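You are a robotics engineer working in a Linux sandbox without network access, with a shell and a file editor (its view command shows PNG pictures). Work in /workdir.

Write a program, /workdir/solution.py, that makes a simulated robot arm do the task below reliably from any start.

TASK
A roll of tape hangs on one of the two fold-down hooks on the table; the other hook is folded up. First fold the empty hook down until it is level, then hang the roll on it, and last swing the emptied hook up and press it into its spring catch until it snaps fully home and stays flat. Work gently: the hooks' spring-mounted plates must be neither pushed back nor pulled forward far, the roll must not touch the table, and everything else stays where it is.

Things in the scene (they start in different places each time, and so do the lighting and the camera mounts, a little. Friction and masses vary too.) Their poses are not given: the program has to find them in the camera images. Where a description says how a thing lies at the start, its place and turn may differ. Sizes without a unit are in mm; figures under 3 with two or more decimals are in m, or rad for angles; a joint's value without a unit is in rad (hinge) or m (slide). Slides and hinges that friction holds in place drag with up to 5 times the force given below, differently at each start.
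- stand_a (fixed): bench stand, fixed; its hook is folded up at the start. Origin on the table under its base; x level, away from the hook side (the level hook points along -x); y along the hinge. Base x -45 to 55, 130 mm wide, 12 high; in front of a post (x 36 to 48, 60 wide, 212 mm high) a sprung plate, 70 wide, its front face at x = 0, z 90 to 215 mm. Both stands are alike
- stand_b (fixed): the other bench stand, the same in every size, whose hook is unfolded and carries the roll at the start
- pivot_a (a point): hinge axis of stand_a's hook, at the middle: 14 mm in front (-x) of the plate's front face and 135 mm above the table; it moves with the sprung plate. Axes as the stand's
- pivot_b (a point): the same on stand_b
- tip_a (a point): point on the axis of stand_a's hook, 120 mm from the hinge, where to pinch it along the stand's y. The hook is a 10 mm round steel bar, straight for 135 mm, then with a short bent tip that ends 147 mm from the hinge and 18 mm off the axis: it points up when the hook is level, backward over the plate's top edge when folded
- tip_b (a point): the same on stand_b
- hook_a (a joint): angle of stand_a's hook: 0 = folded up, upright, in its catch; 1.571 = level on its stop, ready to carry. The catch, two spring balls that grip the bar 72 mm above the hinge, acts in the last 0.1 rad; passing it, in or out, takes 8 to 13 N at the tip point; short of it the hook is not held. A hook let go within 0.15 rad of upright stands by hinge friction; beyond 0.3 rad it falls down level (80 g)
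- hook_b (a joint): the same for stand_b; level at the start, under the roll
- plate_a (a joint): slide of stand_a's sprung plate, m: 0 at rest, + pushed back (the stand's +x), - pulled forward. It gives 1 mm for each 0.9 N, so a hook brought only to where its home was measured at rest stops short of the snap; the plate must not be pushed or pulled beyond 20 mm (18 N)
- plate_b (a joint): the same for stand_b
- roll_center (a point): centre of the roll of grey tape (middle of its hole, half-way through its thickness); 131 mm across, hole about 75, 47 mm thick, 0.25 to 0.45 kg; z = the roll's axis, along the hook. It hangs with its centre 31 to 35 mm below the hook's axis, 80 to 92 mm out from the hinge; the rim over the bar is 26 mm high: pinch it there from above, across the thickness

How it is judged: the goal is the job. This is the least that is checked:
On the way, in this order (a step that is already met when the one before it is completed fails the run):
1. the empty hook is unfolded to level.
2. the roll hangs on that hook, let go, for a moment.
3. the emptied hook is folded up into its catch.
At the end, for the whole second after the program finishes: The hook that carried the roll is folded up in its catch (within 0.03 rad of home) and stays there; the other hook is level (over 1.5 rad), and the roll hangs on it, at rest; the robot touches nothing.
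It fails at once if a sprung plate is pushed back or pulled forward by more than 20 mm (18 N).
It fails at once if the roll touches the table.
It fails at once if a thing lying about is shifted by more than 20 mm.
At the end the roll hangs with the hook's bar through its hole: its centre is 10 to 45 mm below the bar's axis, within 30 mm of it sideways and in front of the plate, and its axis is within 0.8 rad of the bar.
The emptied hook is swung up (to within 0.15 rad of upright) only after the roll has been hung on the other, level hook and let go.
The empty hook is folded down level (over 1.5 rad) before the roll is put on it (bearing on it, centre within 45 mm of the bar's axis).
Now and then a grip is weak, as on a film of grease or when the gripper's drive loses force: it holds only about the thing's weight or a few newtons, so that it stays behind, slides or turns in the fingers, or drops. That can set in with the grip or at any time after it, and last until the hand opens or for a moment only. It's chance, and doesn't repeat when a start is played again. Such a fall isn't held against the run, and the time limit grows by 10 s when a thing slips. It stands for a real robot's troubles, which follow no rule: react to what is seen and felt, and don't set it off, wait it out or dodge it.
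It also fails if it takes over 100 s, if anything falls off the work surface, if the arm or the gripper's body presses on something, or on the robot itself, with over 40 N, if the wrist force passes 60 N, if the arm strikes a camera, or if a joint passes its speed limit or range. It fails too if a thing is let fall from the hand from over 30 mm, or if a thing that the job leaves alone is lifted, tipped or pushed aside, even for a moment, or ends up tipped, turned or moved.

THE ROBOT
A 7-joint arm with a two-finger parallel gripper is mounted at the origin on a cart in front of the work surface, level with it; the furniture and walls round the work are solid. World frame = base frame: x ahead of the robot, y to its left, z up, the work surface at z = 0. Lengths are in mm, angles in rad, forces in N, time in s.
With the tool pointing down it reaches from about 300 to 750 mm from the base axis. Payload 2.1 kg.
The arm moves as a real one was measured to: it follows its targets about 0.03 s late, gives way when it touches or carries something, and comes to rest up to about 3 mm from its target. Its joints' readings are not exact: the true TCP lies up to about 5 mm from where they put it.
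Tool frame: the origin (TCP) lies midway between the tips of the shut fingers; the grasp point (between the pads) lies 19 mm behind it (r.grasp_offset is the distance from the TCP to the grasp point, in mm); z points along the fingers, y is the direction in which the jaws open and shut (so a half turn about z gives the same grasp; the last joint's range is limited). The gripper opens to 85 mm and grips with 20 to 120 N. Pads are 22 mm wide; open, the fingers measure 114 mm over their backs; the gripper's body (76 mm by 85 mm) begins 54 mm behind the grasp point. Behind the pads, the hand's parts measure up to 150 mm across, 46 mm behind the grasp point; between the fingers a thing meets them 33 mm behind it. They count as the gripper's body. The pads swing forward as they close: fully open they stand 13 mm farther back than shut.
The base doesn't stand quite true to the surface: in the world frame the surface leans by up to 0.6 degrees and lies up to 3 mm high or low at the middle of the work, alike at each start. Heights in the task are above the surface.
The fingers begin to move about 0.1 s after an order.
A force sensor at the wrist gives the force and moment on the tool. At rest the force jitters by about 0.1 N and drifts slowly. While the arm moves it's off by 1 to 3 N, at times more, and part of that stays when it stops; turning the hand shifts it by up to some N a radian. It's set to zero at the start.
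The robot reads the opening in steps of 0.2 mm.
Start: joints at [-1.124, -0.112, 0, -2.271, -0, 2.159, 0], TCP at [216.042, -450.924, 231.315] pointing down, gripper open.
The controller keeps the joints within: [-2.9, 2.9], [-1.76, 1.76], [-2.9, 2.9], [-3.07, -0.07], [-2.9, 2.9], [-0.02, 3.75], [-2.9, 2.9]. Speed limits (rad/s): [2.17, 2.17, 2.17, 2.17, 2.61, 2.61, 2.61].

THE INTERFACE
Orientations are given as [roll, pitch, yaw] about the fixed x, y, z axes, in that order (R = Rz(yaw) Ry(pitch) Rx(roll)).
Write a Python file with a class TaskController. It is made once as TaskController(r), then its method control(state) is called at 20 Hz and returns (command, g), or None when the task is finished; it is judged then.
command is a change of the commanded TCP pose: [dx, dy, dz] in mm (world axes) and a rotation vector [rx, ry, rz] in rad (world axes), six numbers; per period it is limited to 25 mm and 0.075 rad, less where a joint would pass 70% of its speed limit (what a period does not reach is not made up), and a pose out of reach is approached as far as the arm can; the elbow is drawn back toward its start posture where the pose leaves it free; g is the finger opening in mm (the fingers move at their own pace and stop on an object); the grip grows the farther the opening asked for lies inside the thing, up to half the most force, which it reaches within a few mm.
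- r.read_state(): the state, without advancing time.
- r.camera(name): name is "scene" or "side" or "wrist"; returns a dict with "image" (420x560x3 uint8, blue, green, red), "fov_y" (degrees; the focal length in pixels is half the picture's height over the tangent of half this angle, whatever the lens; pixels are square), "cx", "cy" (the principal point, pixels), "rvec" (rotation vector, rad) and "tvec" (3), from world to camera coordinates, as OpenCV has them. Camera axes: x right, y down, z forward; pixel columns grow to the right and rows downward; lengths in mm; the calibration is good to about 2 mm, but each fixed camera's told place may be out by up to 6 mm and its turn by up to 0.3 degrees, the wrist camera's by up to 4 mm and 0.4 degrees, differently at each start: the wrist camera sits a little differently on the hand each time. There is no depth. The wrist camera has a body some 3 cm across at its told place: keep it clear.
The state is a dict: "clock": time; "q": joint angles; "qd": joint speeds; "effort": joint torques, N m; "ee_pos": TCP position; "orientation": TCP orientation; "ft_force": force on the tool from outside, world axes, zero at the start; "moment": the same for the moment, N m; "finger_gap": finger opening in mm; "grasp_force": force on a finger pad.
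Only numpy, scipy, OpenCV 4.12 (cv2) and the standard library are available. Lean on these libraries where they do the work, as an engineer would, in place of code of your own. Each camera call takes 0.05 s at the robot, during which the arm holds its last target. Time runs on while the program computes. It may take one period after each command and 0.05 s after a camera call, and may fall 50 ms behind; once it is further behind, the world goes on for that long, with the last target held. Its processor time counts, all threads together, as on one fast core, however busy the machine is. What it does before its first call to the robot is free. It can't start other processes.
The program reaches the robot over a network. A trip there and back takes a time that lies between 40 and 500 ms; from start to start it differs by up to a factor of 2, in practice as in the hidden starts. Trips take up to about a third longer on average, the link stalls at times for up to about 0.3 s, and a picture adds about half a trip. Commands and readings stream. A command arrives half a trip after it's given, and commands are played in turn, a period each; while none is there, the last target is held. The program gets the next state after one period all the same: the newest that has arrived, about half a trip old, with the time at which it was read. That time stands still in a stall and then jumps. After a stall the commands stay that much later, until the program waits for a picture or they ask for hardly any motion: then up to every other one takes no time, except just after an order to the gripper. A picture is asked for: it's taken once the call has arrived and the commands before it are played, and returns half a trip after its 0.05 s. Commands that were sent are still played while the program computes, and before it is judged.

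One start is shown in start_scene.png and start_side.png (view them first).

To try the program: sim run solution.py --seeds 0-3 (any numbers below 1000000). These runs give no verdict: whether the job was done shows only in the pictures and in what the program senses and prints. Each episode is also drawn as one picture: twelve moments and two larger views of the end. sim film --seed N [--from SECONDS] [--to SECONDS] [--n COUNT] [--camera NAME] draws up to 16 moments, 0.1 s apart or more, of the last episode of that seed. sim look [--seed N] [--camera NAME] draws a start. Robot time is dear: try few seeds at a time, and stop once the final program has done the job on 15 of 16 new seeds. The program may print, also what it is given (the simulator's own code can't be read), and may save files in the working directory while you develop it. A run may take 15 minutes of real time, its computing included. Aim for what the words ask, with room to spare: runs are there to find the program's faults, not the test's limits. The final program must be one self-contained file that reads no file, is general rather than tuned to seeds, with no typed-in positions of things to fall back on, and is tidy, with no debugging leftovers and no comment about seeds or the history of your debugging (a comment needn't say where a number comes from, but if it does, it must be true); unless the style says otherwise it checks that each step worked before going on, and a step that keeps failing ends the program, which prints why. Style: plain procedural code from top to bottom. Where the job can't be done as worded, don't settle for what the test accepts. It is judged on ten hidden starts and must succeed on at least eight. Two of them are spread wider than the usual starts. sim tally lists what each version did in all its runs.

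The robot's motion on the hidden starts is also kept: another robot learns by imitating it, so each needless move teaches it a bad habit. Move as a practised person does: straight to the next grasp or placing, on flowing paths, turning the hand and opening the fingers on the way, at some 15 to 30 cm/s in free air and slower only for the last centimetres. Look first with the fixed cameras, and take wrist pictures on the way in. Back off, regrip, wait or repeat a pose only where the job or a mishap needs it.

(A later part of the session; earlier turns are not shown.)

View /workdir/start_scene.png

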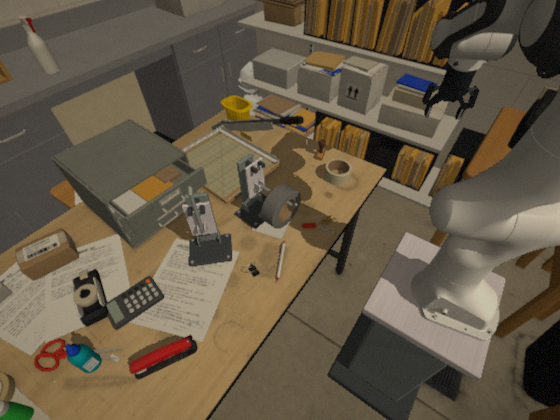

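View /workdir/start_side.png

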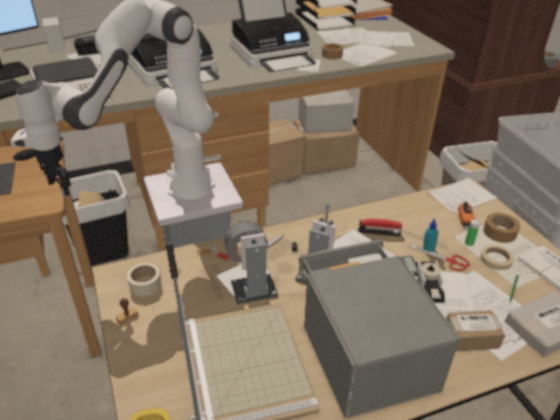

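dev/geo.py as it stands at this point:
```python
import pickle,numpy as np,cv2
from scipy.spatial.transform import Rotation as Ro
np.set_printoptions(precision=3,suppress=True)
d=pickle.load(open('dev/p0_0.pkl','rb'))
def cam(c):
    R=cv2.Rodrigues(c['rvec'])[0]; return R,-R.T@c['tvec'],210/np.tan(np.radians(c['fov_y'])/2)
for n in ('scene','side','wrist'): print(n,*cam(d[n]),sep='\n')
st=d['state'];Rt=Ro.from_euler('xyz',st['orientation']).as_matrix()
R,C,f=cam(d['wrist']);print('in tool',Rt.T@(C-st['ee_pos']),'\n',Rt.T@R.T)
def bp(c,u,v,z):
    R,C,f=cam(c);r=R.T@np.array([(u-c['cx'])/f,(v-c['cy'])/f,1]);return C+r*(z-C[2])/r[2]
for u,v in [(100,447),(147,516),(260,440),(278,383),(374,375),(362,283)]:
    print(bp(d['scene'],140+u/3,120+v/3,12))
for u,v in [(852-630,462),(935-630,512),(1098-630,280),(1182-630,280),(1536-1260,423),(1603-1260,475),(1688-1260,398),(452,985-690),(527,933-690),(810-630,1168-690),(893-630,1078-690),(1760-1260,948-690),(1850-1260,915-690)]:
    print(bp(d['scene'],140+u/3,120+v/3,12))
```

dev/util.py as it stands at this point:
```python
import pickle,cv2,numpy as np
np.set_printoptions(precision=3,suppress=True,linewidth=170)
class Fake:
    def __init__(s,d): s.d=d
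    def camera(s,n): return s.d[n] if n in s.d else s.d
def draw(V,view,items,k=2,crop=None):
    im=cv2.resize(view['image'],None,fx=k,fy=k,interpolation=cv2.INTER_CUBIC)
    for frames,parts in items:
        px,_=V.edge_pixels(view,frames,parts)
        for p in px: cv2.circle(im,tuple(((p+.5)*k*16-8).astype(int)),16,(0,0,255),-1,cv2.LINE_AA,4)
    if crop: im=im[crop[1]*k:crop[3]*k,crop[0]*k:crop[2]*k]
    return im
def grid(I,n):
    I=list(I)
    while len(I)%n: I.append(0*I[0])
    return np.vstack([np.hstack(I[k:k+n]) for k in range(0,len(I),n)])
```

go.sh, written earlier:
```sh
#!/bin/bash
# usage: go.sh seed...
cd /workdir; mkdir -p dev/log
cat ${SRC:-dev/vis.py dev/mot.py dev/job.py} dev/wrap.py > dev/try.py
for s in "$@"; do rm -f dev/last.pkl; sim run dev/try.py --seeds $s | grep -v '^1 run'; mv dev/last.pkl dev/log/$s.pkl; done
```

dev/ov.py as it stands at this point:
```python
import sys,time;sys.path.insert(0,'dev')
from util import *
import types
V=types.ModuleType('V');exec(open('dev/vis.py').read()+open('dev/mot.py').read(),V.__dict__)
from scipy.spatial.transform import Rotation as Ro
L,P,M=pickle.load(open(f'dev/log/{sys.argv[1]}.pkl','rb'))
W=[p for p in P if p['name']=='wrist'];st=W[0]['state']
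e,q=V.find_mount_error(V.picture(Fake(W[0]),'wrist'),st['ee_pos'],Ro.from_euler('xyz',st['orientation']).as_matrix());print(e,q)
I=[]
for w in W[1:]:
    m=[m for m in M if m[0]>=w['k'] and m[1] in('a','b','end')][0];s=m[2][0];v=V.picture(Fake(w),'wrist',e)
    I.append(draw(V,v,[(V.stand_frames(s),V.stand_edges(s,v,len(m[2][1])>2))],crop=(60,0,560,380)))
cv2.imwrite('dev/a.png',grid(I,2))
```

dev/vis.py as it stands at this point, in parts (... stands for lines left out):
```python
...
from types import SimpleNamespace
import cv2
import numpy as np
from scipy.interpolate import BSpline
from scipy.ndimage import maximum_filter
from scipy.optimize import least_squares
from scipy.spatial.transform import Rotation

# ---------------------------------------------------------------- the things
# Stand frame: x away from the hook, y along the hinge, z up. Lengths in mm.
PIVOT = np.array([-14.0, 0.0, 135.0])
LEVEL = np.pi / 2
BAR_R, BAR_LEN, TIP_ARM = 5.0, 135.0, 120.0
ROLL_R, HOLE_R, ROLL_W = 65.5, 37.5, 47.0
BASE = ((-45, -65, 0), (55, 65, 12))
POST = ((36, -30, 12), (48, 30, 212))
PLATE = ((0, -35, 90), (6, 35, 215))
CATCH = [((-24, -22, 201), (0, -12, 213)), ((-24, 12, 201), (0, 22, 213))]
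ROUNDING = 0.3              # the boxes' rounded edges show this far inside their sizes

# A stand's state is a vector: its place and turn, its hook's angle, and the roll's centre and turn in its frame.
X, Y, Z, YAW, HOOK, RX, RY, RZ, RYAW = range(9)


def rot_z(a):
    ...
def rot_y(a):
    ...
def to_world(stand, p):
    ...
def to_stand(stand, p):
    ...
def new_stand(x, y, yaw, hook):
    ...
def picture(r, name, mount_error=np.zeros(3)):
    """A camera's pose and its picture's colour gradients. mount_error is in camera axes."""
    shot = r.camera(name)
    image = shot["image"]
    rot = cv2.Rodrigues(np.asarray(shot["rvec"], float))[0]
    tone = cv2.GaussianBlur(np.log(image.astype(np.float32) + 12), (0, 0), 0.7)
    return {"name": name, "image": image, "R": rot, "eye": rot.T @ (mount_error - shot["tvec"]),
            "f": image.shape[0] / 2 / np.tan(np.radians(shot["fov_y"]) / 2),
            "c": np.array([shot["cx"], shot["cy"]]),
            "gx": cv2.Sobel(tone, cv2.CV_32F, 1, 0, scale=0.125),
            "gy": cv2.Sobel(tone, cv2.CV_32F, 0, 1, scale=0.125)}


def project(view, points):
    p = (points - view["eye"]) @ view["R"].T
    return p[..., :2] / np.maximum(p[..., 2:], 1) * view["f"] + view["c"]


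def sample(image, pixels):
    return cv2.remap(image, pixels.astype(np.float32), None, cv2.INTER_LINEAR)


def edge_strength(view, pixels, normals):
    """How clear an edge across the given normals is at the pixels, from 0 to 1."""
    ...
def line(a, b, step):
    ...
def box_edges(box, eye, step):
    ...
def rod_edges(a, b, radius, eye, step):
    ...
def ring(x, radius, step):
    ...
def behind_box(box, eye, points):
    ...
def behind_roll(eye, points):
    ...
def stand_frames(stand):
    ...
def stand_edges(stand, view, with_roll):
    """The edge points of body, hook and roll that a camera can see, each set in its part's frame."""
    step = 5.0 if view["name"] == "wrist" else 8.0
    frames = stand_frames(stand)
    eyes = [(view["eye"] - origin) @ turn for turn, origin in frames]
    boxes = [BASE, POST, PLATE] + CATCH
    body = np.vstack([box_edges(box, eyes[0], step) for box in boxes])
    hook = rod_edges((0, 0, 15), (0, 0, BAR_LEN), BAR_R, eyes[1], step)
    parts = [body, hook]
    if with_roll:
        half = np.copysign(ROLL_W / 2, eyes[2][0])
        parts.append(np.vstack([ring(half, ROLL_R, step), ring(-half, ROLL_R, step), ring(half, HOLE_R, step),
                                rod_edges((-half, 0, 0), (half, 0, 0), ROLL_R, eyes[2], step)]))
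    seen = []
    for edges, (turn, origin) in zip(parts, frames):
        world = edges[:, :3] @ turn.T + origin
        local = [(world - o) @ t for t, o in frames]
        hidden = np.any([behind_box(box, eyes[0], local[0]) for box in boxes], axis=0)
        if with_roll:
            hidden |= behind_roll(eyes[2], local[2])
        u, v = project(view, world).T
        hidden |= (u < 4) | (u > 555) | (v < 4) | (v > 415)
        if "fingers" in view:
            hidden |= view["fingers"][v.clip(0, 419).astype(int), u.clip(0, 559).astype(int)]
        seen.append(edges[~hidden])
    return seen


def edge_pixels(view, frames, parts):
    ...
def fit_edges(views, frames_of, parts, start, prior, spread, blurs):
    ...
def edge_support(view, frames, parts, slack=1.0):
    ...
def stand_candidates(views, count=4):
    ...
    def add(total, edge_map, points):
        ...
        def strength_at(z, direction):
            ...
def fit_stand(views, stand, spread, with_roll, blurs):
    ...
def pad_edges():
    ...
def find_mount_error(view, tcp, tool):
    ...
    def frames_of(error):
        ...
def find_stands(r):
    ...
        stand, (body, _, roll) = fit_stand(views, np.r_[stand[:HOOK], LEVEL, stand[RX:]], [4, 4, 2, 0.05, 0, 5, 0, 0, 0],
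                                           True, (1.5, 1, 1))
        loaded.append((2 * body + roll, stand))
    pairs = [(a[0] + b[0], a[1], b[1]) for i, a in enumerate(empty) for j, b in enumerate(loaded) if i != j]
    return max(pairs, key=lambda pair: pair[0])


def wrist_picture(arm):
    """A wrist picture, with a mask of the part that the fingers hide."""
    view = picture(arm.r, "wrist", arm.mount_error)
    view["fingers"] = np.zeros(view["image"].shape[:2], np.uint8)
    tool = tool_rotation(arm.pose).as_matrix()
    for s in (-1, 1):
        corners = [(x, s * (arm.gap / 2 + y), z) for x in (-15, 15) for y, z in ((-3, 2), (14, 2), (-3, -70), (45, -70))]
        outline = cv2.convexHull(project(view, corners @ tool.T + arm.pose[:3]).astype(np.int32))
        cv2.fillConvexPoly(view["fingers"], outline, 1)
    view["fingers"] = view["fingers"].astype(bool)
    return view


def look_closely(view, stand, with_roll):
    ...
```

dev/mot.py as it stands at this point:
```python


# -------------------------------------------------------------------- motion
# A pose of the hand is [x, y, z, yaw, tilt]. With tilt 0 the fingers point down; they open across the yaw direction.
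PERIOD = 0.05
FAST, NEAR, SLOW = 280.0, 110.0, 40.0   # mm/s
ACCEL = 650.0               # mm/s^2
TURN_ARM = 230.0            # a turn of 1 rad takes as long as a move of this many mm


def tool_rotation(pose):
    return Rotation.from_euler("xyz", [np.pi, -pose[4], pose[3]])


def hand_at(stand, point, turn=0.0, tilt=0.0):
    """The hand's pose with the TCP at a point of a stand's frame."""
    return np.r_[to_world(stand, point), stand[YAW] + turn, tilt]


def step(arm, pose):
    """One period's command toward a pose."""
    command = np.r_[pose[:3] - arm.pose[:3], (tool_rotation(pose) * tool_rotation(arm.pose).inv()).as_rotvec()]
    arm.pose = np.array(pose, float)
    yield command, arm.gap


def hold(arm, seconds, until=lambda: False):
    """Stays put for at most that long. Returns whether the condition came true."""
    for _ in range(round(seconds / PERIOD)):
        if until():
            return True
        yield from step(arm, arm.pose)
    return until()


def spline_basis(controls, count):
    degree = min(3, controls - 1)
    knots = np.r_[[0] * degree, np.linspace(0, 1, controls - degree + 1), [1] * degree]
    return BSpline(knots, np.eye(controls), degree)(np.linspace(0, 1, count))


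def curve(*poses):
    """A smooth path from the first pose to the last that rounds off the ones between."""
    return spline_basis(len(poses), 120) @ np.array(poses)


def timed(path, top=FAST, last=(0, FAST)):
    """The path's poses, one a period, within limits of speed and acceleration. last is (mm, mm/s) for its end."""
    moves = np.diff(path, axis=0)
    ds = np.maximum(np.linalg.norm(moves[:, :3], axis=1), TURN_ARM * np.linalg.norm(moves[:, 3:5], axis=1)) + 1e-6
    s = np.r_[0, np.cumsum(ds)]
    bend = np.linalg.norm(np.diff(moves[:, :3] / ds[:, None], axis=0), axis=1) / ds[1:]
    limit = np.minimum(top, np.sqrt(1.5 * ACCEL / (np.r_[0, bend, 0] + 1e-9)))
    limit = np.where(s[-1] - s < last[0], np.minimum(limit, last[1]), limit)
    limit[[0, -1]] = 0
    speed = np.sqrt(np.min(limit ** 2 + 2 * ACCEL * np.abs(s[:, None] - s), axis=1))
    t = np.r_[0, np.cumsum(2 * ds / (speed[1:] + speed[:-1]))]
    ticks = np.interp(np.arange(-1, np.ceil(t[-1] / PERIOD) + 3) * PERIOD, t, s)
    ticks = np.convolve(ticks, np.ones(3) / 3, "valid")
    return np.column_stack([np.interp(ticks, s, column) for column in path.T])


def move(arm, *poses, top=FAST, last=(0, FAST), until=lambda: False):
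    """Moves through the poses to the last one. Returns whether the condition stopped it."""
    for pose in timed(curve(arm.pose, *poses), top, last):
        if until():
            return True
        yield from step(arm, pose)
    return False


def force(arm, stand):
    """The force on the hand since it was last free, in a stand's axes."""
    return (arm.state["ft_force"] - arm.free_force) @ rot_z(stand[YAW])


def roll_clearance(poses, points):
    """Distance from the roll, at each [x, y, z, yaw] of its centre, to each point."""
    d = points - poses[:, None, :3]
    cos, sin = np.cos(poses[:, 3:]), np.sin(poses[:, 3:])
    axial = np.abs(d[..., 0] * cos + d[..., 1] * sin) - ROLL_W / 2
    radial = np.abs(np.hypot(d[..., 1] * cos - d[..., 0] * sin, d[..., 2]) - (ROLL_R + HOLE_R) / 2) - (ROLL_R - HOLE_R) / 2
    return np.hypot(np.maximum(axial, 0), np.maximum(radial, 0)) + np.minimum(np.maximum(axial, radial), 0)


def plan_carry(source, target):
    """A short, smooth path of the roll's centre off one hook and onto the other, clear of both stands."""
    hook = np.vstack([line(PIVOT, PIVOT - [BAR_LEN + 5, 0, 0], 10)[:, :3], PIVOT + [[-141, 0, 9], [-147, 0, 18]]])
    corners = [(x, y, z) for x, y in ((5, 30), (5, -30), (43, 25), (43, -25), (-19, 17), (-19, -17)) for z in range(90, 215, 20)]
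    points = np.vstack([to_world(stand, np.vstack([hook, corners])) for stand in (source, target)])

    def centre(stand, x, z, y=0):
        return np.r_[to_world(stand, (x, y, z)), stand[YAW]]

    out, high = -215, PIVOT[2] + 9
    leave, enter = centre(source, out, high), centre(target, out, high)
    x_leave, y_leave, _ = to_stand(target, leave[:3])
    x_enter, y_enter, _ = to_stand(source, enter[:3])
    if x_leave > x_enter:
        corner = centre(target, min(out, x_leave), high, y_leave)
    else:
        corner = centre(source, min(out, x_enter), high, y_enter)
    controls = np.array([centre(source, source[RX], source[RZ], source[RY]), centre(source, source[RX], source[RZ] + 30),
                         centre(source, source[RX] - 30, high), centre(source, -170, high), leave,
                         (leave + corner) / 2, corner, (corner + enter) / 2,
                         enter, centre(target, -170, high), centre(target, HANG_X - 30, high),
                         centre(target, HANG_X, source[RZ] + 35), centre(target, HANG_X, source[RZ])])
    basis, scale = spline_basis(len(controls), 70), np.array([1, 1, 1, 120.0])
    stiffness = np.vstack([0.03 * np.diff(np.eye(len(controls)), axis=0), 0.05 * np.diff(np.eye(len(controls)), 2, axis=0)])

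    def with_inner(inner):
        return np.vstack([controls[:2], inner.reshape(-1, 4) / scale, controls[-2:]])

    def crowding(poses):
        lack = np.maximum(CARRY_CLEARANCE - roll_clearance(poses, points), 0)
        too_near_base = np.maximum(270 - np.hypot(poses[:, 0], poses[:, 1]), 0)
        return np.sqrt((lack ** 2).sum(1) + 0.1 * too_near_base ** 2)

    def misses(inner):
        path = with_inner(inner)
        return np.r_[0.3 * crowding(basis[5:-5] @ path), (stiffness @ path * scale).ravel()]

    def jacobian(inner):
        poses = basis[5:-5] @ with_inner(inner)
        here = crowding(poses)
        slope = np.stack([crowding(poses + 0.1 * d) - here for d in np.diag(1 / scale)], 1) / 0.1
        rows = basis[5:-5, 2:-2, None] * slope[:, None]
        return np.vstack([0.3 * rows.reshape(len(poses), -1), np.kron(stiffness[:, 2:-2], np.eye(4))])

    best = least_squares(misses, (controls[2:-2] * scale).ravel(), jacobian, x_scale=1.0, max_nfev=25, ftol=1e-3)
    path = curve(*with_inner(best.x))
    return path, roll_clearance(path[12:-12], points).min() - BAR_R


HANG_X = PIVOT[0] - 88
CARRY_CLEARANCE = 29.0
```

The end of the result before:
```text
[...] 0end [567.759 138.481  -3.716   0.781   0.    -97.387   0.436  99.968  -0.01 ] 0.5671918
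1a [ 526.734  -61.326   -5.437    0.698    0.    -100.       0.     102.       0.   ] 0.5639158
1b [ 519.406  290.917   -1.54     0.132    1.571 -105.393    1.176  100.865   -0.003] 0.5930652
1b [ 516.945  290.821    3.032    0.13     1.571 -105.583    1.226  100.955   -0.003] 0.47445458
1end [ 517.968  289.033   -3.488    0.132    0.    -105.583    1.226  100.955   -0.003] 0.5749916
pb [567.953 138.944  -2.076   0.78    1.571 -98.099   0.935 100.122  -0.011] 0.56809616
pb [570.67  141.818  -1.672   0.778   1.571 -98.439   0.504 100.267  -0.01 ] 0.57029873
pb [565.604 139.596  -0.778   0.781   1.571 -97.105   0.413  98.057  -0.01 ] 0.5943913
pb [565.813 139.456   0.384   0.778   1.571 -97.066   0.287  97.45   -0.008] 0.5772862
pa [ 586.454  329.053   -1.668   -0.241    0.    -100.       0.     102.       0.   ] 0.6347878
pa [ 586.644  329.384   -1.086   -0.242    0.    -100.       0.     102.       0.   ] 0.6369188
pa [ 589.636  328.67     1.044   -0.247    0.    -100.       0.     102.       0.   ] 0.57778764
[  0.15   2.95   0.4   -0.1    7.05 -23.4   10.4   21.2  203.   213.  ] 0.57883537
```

```bash
cd /workdir; cat >> dev/geo.py <<'E'
def ray(c,u,v):
    R,C,f=cam(c);r=R.T@np.array([(u-c['cx'])/f,(v-c['cy'])/f,1]);return C,r/np.linalg.norm(r)
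def tri(a,b):
    C1,r1=ray(d['scene'],*a);C2,r2=ray(d['side'],*b);t=np.linalg.lstsq(np.c_[r1,-r2],C2-C1,rcond=None)[0];return C1+t[0]*r1,np.linalg.norm(C1+t[0]*r1-C2-t[1]*r2)
print('----')
for n,a,b in [('handle',(304,121),(176,250)),('stamp',(328,154),(148,290)),('glue',(80,338),(437,220)),('tape',(352,168),(144,270)),('disp',(88,285),(443,275)),('box',(204,172),(314,264)),('box2',(132,225),(403,243))]: print(n,tri(a,b))
for u,v in [(389,172),(207,416)]: print(bp(d['scene'],u,v,0))
for s in (0,1):
    L,P,M=pickle.load(open(f'dev/log/{s}.pkl','rb'));Q=np.array([l[0]['qd'] for l in L]);Q=abs(Q)/np.array([2.17]*4+[2.61]*3);print(Q.max(0),[L[i][0]['clock'] for i in Q.argmax(0)])
E
python3 dev/geo.py | sed -n '/----/,$p'
```

```text
----
handle (array([ 570.312, -188.205,  234.648]), np.float64(6.707930085312801))
stamp (array([ 518.116, -278.711,   66.009]), np.float64(8.11246099525308))
glue (array([599.03 , 628.83 , 128.006]), np.float64(4.031417703736505))
tape (array([ 414.289, -274.724,   51.376]), np.float64(8.278384730164134))
disp (array([761.445, 548.64 ,  62.193]), np.float64(9.328514315182447))
box (array([701.721, 142.387, 192.256]), np.float64(18.816920868706543))
box2 (array([708.914, 388.756, 190.151]), np.float64(38.374506423238266))
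[ 310.453 -390.333   -0.   ]
[310.896 572.164   0.   ]
[0.249 0.368 0.2   0.372 0.184 0.239 0.611] [4.725, 4.6083, 16.0917, 4.675, 4.5667, 11.775, 21.75]
[0.193 0.356 0.254 0.333 0.145 0.247 0.676] [16.3083, 17.3583, 21.15, 15.1583, 17.5167, 10.7167, 21.1083]
```

```bash
cd /workdir; python3 -c "
import sys;sys.path.insert(0,'dev')
from util import *
I=[]
for i in (8,5,12,0):
    d=pickle.load(open(f'dev/st/s{i}.pkl','rb'))
    I+=[cv2.resize(d['scene']['image'][90:220,210:370],None,fx=4,fy=4,interpolation=cv2.INTER_CUBIC),cv2.resize(d['side']['image'][200:330,100:260],None,fx=4,fy=4,interpolation=cv2.INTER_CUBIC)]
cv2.imwrite('dev/a.png',np.hstack([grid(I[:6:2],3)]));cv2.imwrite('dev/a.png',np.vstack([grid(I[:6:2],3),grid(I[1:6:2],3)]))
"
```

View /workdir/dev/a.png

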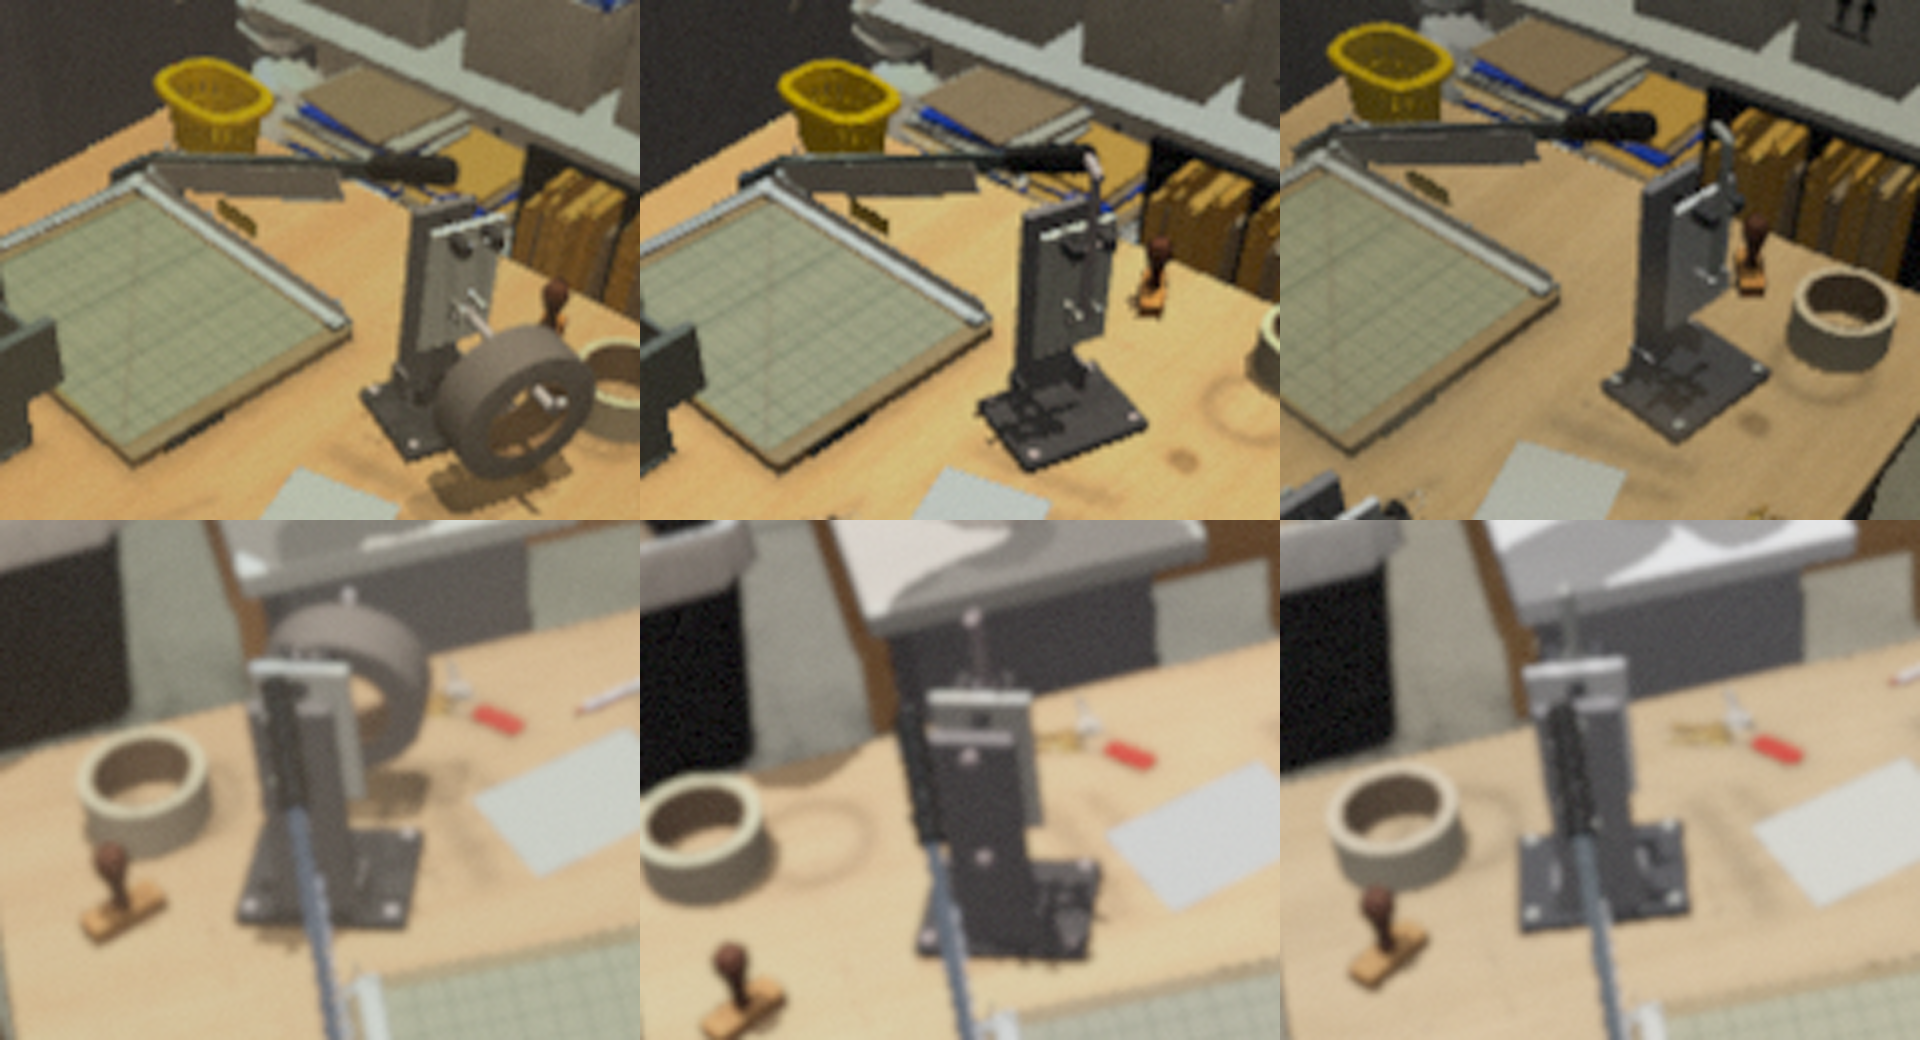

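```bash
cd /workdir; python3 - <<'E'
s=open('dev/vis.py').read()
s=s.replace('''BAR_R, BAR_LEN, TIP_ARM = 5.0, 135.0, 120.0
''','''BAR_R = 5.0
BEND, HOOK_END = np.array([0.0, 0.0, 135.0]), np.array([18.0, 0.0, 147.0])   # from the hinge, folded up
''')
s=s.replace("PLATE = ((0, -35, 90), (6, 35, 215))","PLATE = ((0, -35, 90), (7.5, 35, 215))")
s=s.replace("CATCH = [((-24, -22, 201), (0, -12, 213)), ((-24, 12, 201), (0, 22, 213))]","CATCH = [((-24, -21.5, 202), (0, -10, 213)), ((-24, 10, 202), (0, 21.5, 213))]")
s=s.replace('''    hook = rod_edges((0, 0, 15), (0, 0, BAR_LEN), BAR_R, eyes[1], step)
    parts = [body, hook]''','''    parts = [body, np.vstack([rod_edges((0, 0, 15), BEND, BAR_R, eyes[1], step), rod_edges(BEND, HOOK_END, BAR_R, eyes[1], step)])]''')
s=s.replace('''        u, v = project(view, world).T
        hidden |= (u < 4) | (u > 555) | (v < 4) | (v > 415)
        if "fingers" in view:
            hidden |= view["fingers"][v.clip(0, 419).astype(int), u.clip(0, 559).astype(int)]
        seen.append(edges[~hidden])
''','''        seen.append(edges[~hidden & in_sight(view, world)])
''')
s=s.replace('''def sample(image''','''def in_sight(view, points):
    u, v = project(view, points).T
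    height, width = view["clear"].shape
    return view["clear"][v.clip(0, height - 1).astype(int), u.clip(0, width - 1).astype(int)] > 0


def sample(image''')
s=s.replace('''    return {"name": name, "image": image,''','''    clear = np.pad(np.ones(np.subtract(image.shape[:2], 8), np.uint8), 4)
    return {"name": name, "image": image, "clear": clear,''')
s=s[:s.index("def wrist_picture")]
s+='''def locate(view, stand, with_roll, free_height=True):
    """Refines a stand's state in a wrist picture. Returns it with the edge strength on its parts."""
    frames, parts = stand_frames(stand), stand_edges(stand, view, with_roll)
    points = np.vstack([e[:, :3] @ turn.T + origin for e, (turn, origin) in zip(parts, frames)])
    normals = edge_pixels(view, frames, parts)[1]
    shifts = np.mgrid[-16:16.1:1.3, -16:16.1:1.3, 0:1].reshape(3, -1).T
    stand = stand.copy()
    stand[:3] += shifts[edge_strength(view, project(view, points[::2] + shifts[:, None]), normals[None, ::2]).sum(1).argmax()]
    spread = [8, 8, 8 * free_height, 0.08, 0] + ([6, 4, 0, 0.08] if with_roll else [0] * 4)
    stand, _ = fit_stand([view], stand, spread, with_roll, (5, 4, 3, 3))
    return fit_stand([view], stand, spread, with_roll, (2, 2, 1.5, 1.5, 1, 1))


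def hook_support(view, stand, angle):
    """How well a wrist picture shows the stand's hook at that angle: its bar, its bent tip and its round end."""
    turn, origin = stand_frames(np.r_[stand[:HOOK], angle, stand[RX:]])[1]
    eye = (view["eye"] - origin) @ turn
    sight = (eye - HOOK_END) / np.linalg.norm(eye - HOOK_END)
    across = np.cross(sight, HOOK_END - BEND)
    across /= np.linalg.norm(across)
    onward, t = np.cross(across, sight), np.linspace(-1.3, 1.3, 15)[:, None]
    cap = np.hstack([HOOK_END + BAR_R * (np.cos(t) * onward + np.sin(t) * across), np.cos(t) * across - np.sin(t) * onward])
    edges = np.vstack([rod_edges((0, 0, 40), BEND, BAR_R, eye, 10), rod_edges(BEND, HOOK_END, BAR_R, eye, 4), cap])
    edges = edges[in_sight(view, edges[:, :3] @ turn.T + origin)]
    return edge_support(view, [(turn, origin)], [edges])[0].mean() if len(edges) > 5 else 0.0


def hook_angle(view, stand):
    """The angle of a hook that was let go: it either stands nearly upright or lies level."""
    angles = np.r_[np.arange(-0.03, 0.33, 0.01), LEVEL]
    return angles[np.argmax([hook_support(view, stand, angle) for angle in angles])]
'''
open('dev/vis.py','w').write(s)

s=open('dev/mot.py').read()
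s=s.replace("PIVOT - [BAR_LEN + 5, 0, 0]","PIVOT - [BEND[2] + 5, 0, 0]")
s=s.replace("TURN_ARM = 230.0","TURN_ARM = 250.0")
s=s.replace("source[RZ] + 35), centre(target, HANG_X, source[RZ])","HANG_Z + 35), centre(target, HANG_X, HANG_Z + 2)")
s=s.replace("HANG_X = PIVOT[0] - 88\n","HANG_X, HANG_Z = PIVOT[0] - 88, PIVOT[2] - 33\n")
open('dev/mot.py','w').write(s)
E
cat > dev/job.py <<'E'


# ------------------------------------------------------------------- the job
TRIES = 4
HOOK_GAP, HOOK_SQUEEZE = 38.0, 7.8          # finger openings: around the bar, pinching it
ROLL_GAP, ROLL_SQUEEZE = 64.0, 38.0
# The hook turns between the pads about its outermost contact, so it is pinched by its bent end, which then stays mid-pad.
PINCH = np.array([12.5, 0.0, 142.5])
PINCH_ARM = np.linalg.norm(PINCH)
PINCH_DEPTH = 13.0          # the fingertips reach this far past the pinch
ROLL_GRIP = 45.0            # the fingertips' height over the roll's centre
PLATE_RATE, ARM_RATE = 0.9, 2.4             # N/mm: the plate's spring, and the most that the arm resists with


class Failed(Exception):
    """A step did not work, even when tried again."""


def hook_pose(stand, angle, give=(0.0, 0.0)):
    """The hand pinching a hook at an angle; below 0 it pushes on straight. give is [outward, sideways], mm.

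    The hand leans as the reach needs, and turns with the bar through the catch, so that the pads don't drag there."""
    turn = rot_y(-max(angle, 0))
    tilt = np.clip((np.hypot(stand[X], stand[Y]) - 640) / 600, -0.25, 0.25) + 0.2 * np.tanh(max(angle, 0) / 0.2)
    pinch = PIVOT + turn @ PINCH * (1 + give[0] / PINCH_ARM) + [-min(angle, 0) * PINCH_ARM, give[1], 0]
    return hand_at(stand, pinch + PINCH_DEPTH * np.array([np.sin(tilt), 0, -np.cos(tilt)]), tilt=tilt)


def backed(pose, distance):
    return np.r_[pose[:3] - distance * tool_rotation(pose).as_matrix()[:, 2], pose[3:]]


def at_height(pose, z):
    return np.r_[pose[:2], z, pose[3:]]


def travel(arm, goal):
    """Moves to the goal in an arch over the stands."""
    distance = np.linalg.norm(goal[:2] - arm.pose[:2])
    top = max(goal[2] + min(30, 0.15 * distance), 265 if distance > 60 else 0)
    yield from move(arm, at_height(arm.pose, max(top, arm.pose[2])), at_height(arm.pose + 0.8 * (goal - arm.pose), top), goal)


def wrist_picture(arm):
    """A wrist picture, without the part that the fingers hide."""
    view = picture(arm.r, "wrist", arm.mount_error)
    arm.state = arm.r.read_state()
    if np.linalg.norm(arm.state["ee_pos"] - arm.pose[:3]) > 8:
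        arm.pose[:3] = arm.state["ee_pos"]
    tool = tool_rotation(arm.pose).as_matrix()
    for s in (-1, 1):
        corners = [(x, s * (arm.gap / 2 + y), z) for x in (-15, 15) for y, z in ((-3, 2), (14, 2), (-3, -70), (45, -70))]
        cv2.fillConvexPoly(view["clear"], cv2.convexHull(project(view, corners @ tool.T + arm.pose[:3]).astype(np.int32)), 0)
    return view


def look_at(arm, stand, with_roll=False, free_height=True):
    """Updates a stand from a wrist picture. Returns the picture and the edge strength on the stand's parts."""
    for _ in range(TRIES):
        view = wrist_picture(arm)
        found, support = locate(view, stand, with_roll, free_height)
        mark(arm, 'a', found, support)
        if support[0] > 0.3:
            stand[:] = found
            return view, support
    raise Failed("the wrist camera does not see the stand where it should be")


def holding(arm):
    return arm.state["finger_gap"] > arm.gap + 0.25 or arm.state["grasp_force"] > 5


def grasp(arm, pose, width, squeeze):
    """Goes down to the pose and shuts the fingers on a thing of that width. Returns whether the grip is firm."""
    yield from move(arm, backed(pose, 35), pose, top=180, last=(12, 70))
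    mark(arm, 'close')
    arm.gap, firm = squeeze, 0
    for _ in range(30):
        yield from step(arm, arm.pose)
        if arm.state["finger_gap"] > width + 5:
            arm.free_force = arm.state["ft_force"]
        firm = firm + 1 if arm.state["grasp_force"] > 12 and arm.state["finger_gap"] < width + 3 else 0
        if firm == 2:
            return True
    return False


def release(arm, gap):
    mark(arm, 'open')
    arm.gap = gap
    yield from hold(arm, 0.2)


def feel_down(arm, stand, depth):
    """Lowers the hand, by that much at most, until what it holds is borne from below. Returns whether it is."""
    floor = arm.pose[2] - depth
    while force(arm, stand)[2] < 2.5:
        if arm.pose[2] < floor or not holding(arm):
            return False
        ahead = arm.state["ee_pos"][2] - arm.pose[2]
        yield from step(arm, arm.pose - [0, 0, (20 if ahead < 3 else 3) * PERIOD, 0, 0])
    return holding(arm)


def guide_hook(arm, stand, give, speed):
    """One period along the hook's arc (speed in mm/s, + is down), yielding to forces off the arc."""
    outward = to_stand(stand, arm.state["ee_pos"]) - PIVOT + [0, 0, PINCH_DEPTH]
    felt = force(arm, stand)
    off_arc = np.array([felt @ outward / np.linalg.norm(outward), felt[1]])
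    give += 0.04 * (off_arc - np.clip(off_arc, -1.5, 1.5))
    stand[HOOK] += speed * PERIOD / PINCH_ARM
    yield from step(arm, hook_pose(stand, stand[HOOK], give))


def eased(speed, top, distance, final):
    """The next period's speed, so as to have slowed to the final speed after the distance."""
    return min(speed + 0.6 * ACCEL * PERIOD, top, np.sqrt(final ** 2 + 0.8 * ACCEL * max(distance, 0)))


def swing_down(arm, stand):
    """Draws the pinched hook out of its catch and lays it on its stop. Returns whether it got there in the fingers."""
    mark(arm, 'pull')
    give, speed = np.zeros(2), 0.0
    while stand[HOOK] < LEVEL - 0.01:
        if not holding(arm):
            return False
        if force(arm, stand)[0] > 15:
            yield from move(arm, hook_pose(stand, 0, give), top=60)
            return False
        speed = eased(speed, 45 if stand[HOOK] < 0.17 else 150, (LEVEL - 0.06 - stand[HOOK]) * PINCH_ARM, 30)
        yield from guide_hook(arm, stand, give, speed)
    return (yield from feel_down(arm, stand, 14))


def swing_up(arm, stand, most, trust_snap):
    """Swings the pinched hook up and presses until it snaps or the force reaches most, then eases off."""
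    mark(arm, 'swing')
    give, speed = np.zeros(2), 0.0
    while stand[HOOK] > 0.16 and holding(arm):
        speed = eased(speed, 150, (stand[HOOK] - 0.18) * PINCH_ARM, 30)
        yield from guide_hook(arm, stand, give, -speed)
    mark(arm, 'press')
    peak, rest_at_peak = 0.0, np.inf
    while stand[HOOK] > -0.25 and holding(arm):
        push, reached = -force(arm, stand)[0], to_stand(stand, arm.state["ee_pos"])[0]
        rest = reached - push / PLATE_RATE          # where the hand would bear no force; it jumps ahead at the snap
        near_catch = reached > to_stand(stand, hook_pose(stand, 0.16)[:3])[0]
        if near_catch and push > peak:
            peak, rest_at_peak = push, rest
        snapped = trust_snap and peak > 5 and push < peak - 1 and rest > rest_at_peak + 3
        if snapped or push > most:
            mark(arm, 'snap', [snapped, peak, push, rest])
            break
        # The readings come late, so the hand only creeps once its lead over them could build up the whole force.
        lead = to_stand(stand, arm.pose[:3])[0] - reached
        spare = (most - push) / PLATE_RATE + most / ARM_RATE - lead
        yield from guide_hook(arm, stand, give, -25 if spare > 0 or not near_catch and stand[HOOK] > 0 else -7)
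    else:
        return
    ease = to_stand(stand, arm.pose[:3])[0] - rest - 2
    yield from move(arm, arm.pose - np.r_[rot_z(stand[YAW])[:, 0] * ease, 0, 0], top=70)


def over_stand(stand):
    return backed(hook_pose(stand, 0), 60)


def fold_down(arm, stand):
    """Step 1: folds the empty hook down level."""
    arm.gap = HOOK_GAP
    for attempt in range(TRIES + 1):
        yield from travel(arm, over_stand(stand))
        view, _ = look_at(arm, stand)
        mark(arm, 'angle', hook_angle(view, stand))
        if attempt:
            stand[HOOK] = max(hook_angle(view, stand), 0)
            if stand[HOOK] == LEVEL:
                return
        if attempt == TRIES:
            raise Failed("the empty hook could not be folded down")
        done = (yield from grasp(arm, hook_pose(stand, stand[HOOK]), 2 * BAR_R, HOOK_SQUEEZE)) and (yield from swing_down(arm, stand))
        yield from release(arm, ROLL_GAP if done else HOOK_GAP)
        stand[HOOK] = LEVEL if done else 0
        if done:
            return
        print("the hook was not held all the way down; looking again")


def move_roll(arm, source, target):
    """Step 2: hangs the roll on the other hook."""
    turn = np.copysign(LEVEL, np.arctan2(source[Y], source[X]) - source[YAW])
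    arm.gap = ROLL_GAP
    for attempt in range(TRIES):
        yield from travel(arm, hand_at(source, (source[RX], 0, 240), turn))
        _, support = look_at(arm, source, with_roll=True)
        if support[2] < 0.35:
            raise Failed("the roll is not on its hook")
        path, _ = plan_carry(source, target)
        path = np.column_stack([path + [0, 0, ROLL_GRIP, turn], np.zeros(len(path))])
        done = yield from grasp(arm, path[0], ROLL_W, ROLL_SQUEEZE)
        mark(arm, 'carry')
        if done:
            for pose in timed(path, 220, (15, 50)):
                if not holding(arm):
                    break
                yield from step(arm, pose)
            done = yield from feel_down(arm, target, 16)
        yield from release(arm, ROLL_GAP)
        if done:
            target[RX:] = HANG_X, 0, HANG_Z, 0
            _, support = look_at(arm, target, with_roll=True)
            if support[2] > 0.35:
                return
        print("the roll was not held all the way; looking again")
        picture(arm.r, 'scene'); picture(arm.r, 'side')
    raise Failed("the roll could not be hung on the other hook")


def fold_up(arm, stand):
    """Step 3: swings the emptied hook up into its catch."""
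    yield from travel(arm, backed(hook_pose(stand, LEVEL), 90))
    look_at(arm, stand, free_height=False)
    arm.gap = HOOK_GAP
    for attempt in range(TRIES):
        if (yield from grasp(arm, hook_pose(stand, stand[HOOK]), 2 * BAR_R, HOOK_SQUEEZE)):
            yield from swing_up(arm, stand, 13.0 if attempt else 11.5, trust_snap=not attempt)
        yield from release(arm, HOOK_GAP)
        yield from travel(arm, over_stand(stand))
        stand[HOOK] = 0
        view, _ = look_at(arm, stand)
        stand[HOOK] = hook_angle(view, stand)
        mark(arm, 'angle', stand[HOOK])
        if stand[HOOK] < 0.045:
            return
        print("the hook is not in its catch; trying again")
        if stand[HOOK] == LEVEL:
            yield from travel(arm, backed(hook_pose(stand, LEVEL), 60))
    raise Failed("the emptied hook could not be snapped into its catch")


def job(arm):
    score, empty, loaded = find_stands(arm.r)
    mark(arm, 'found', score, empty, loaded)
    empty[Z] = loaded[Z] = 0
    state = arm.r.read_state()
    arm.mount_error, q = find_mount_error(picture(arm.r, "wrist"), state["ee_pos"], Rotation.from_euler("xyz", state["orientation"]).as_matrix())
    yield from fold_down(arm, empty)
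    yield from move_roll(arm, loaded, empty)
    yield from fold_up(arm, loaded)
    print("done")


class TaskController:
    def __init__(self, r):
        state = r.read_state()
        self.arm = SimpleNamespace(r=r, state=state, pose=np.r_[state["ee_pos"], state["orientation"][2], 0.0],
                                   gap=85.0, free_force=np.zeros(3), mount_error=np.zeros(3))
        self.steps = job(self.arm)

    def control(self, state):
        self.arm.state = state
        try:
            return next(self.steps, None)
        except Failed as why:
            print("stopped:", why)
            return None
E
dev/go.sh 2 8
```

```text
seed 2: ran (41.93 s, 1.03 s of it while the program computed)
  peaks (forces smoothed over 0.04 s; joint_speed as a share of its limit): {'wrist_N': 14.41, 'joint_speed': 0.59}
  printed:
    0.00 found 2.897102 [ 479.21  201.38   -8.63   -0.06    0.   -100.      0.    102.      0.  ] [ 588.86   12.65   -7.68   -0.57    1.57 -100.9     0.    102.      0.  ]
    4.70 a [ 478.36  199.11   -3.64   -0.02    0.   -100.      0.    102.      0.  ] [0.62 0.57]
    4.70 angle 0.05000000000000002
    5.53 close
    6.16 pull
    9.10 open
    11.29 a [ 585.91   12.11   -2.77   -0.54    1.57 -100.24    0.64  102.     -0.  ] [0.58 0.6  0.63]
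    12.39 close
    12.80 carry
    16.10 open
    16.52 a [ 480.88  199.42   -2.8    -0.02    1.57 -105.46    0.24  102.     -0.01] [0.56 0.48 0.66]
    19.43 a [ 587.66   12.8    -2.77   -0.53    1.57 -100.24    0.64  102.     -0.  ] [0.56 0.67]
    20.38 close
    20.88 swing
    22.62 press
    23.83 snap [ 1.    7.3   6.17 -9.58]
    24.23 open
    25.50 a [ 584.28   12.99   -2.4    -0.53    0.   -100.24    0.64  102.     -0.  ] [0.6  0.38]
    25.50 angle 0.05000000000000002
    the hook is not in its catch; trying again
    26.34 close
    27.00 swing
    27.00 press
    28.65 snap [ 0.   13.05 13.05 -8.32]
    29.18 open
    30.49 a [ 584.04   13.11   -1.99   -0.53    0.   -100.24    0.64  102.     -0.  ] [0.6 0.4]
    30.49 angle 0.05000000000000002
    the hook is not in its catch; trying again
    31.34 close
    32.10 swing
    32.10 press
    33.69 snap [ 0.   13.04 13.04 -8.62]
    34.24 open
    35.53 a [ 584.29   12.97   -2.88   -0.53    0.   -100.24    0.64  102.     -0.  ] [0.6  0.41]
    35.53 angle 0.05000000000000002
    the hook is not in its catch; trying again
    36.38 close
    36.88 swing
    36.88 press
    38.63 snap [ 0.   13.25 13.25 -8.99]
    39.18 open
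    40.49 a [ 584.05   13.11   -2.17   -0.53    0.   -100.24    0.64  102.     -0.  ] [0.6 0.4]
    40.49 angle 0.05000000000000002
    the hook is not in its catch; trying again
    stopped: the emptied hook could not be snapped into its catch
seed 2 drawn, picture: /workdir/pics/film_25_2.png
seed 8: ran (27.97 s, 0.8 s of it while the program computed)
  peaks (forces smoothed over 0.04 s; joint_speed as a share of its limit): {'wrist_N': 8.72, 'joint_speed': 0.46}
  printed:
    0.00 found 2.9250736 [ 486.5   304.49    0.69    0.15    0.   -100.      0.    102.      0.  ] [ 547.53 -169.84   -1.16   -0.41    1.57 -103.73    0.    102.      0.  ]
    5.02 a [ 480.71  308.66   -4.72    0.22    0.   -100.      0.    102.      0.  ] [0.65 0.44]
    5.02 angle 0.05000000000000002
    5.92 close
    6.37 pull
    8.87 open
    11.68 a [ 542.83 -162.76   -4.05   -0.4     1.57 -101.41    0.96  102.     -0.01] [0.6  0.53 0.67]
    12.76 close
    13.16 carry
    16.66 open
    17.07 a [ 482.2   309.55   -1.98    0.21    1.57 -105.52   -0.42  102.     -0.  ] [0.61 0.33 0.68]
    19.92 a [ 544.81 -162.27   -4.05   -0.39    1.57 -101.41    0.96  102.     -0.01] [0.62 0.75]
    20.87 close
    21.52 swing
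    23.27 press
    24.82 snap [ 1.    7.4   5.09 -7.88]
    25.26 open
    26.57 a [ 541.68 -162.2    -5.3    -0.4     0.   -101.41    0.96  102.     -0.01] [0.66 0.4 ]
    26.57 angle 0.030000000000000013
    done
seed 8 drawn, picture: /workdir/pics/film_26_8.png
```

View /workdir/dev/a.png

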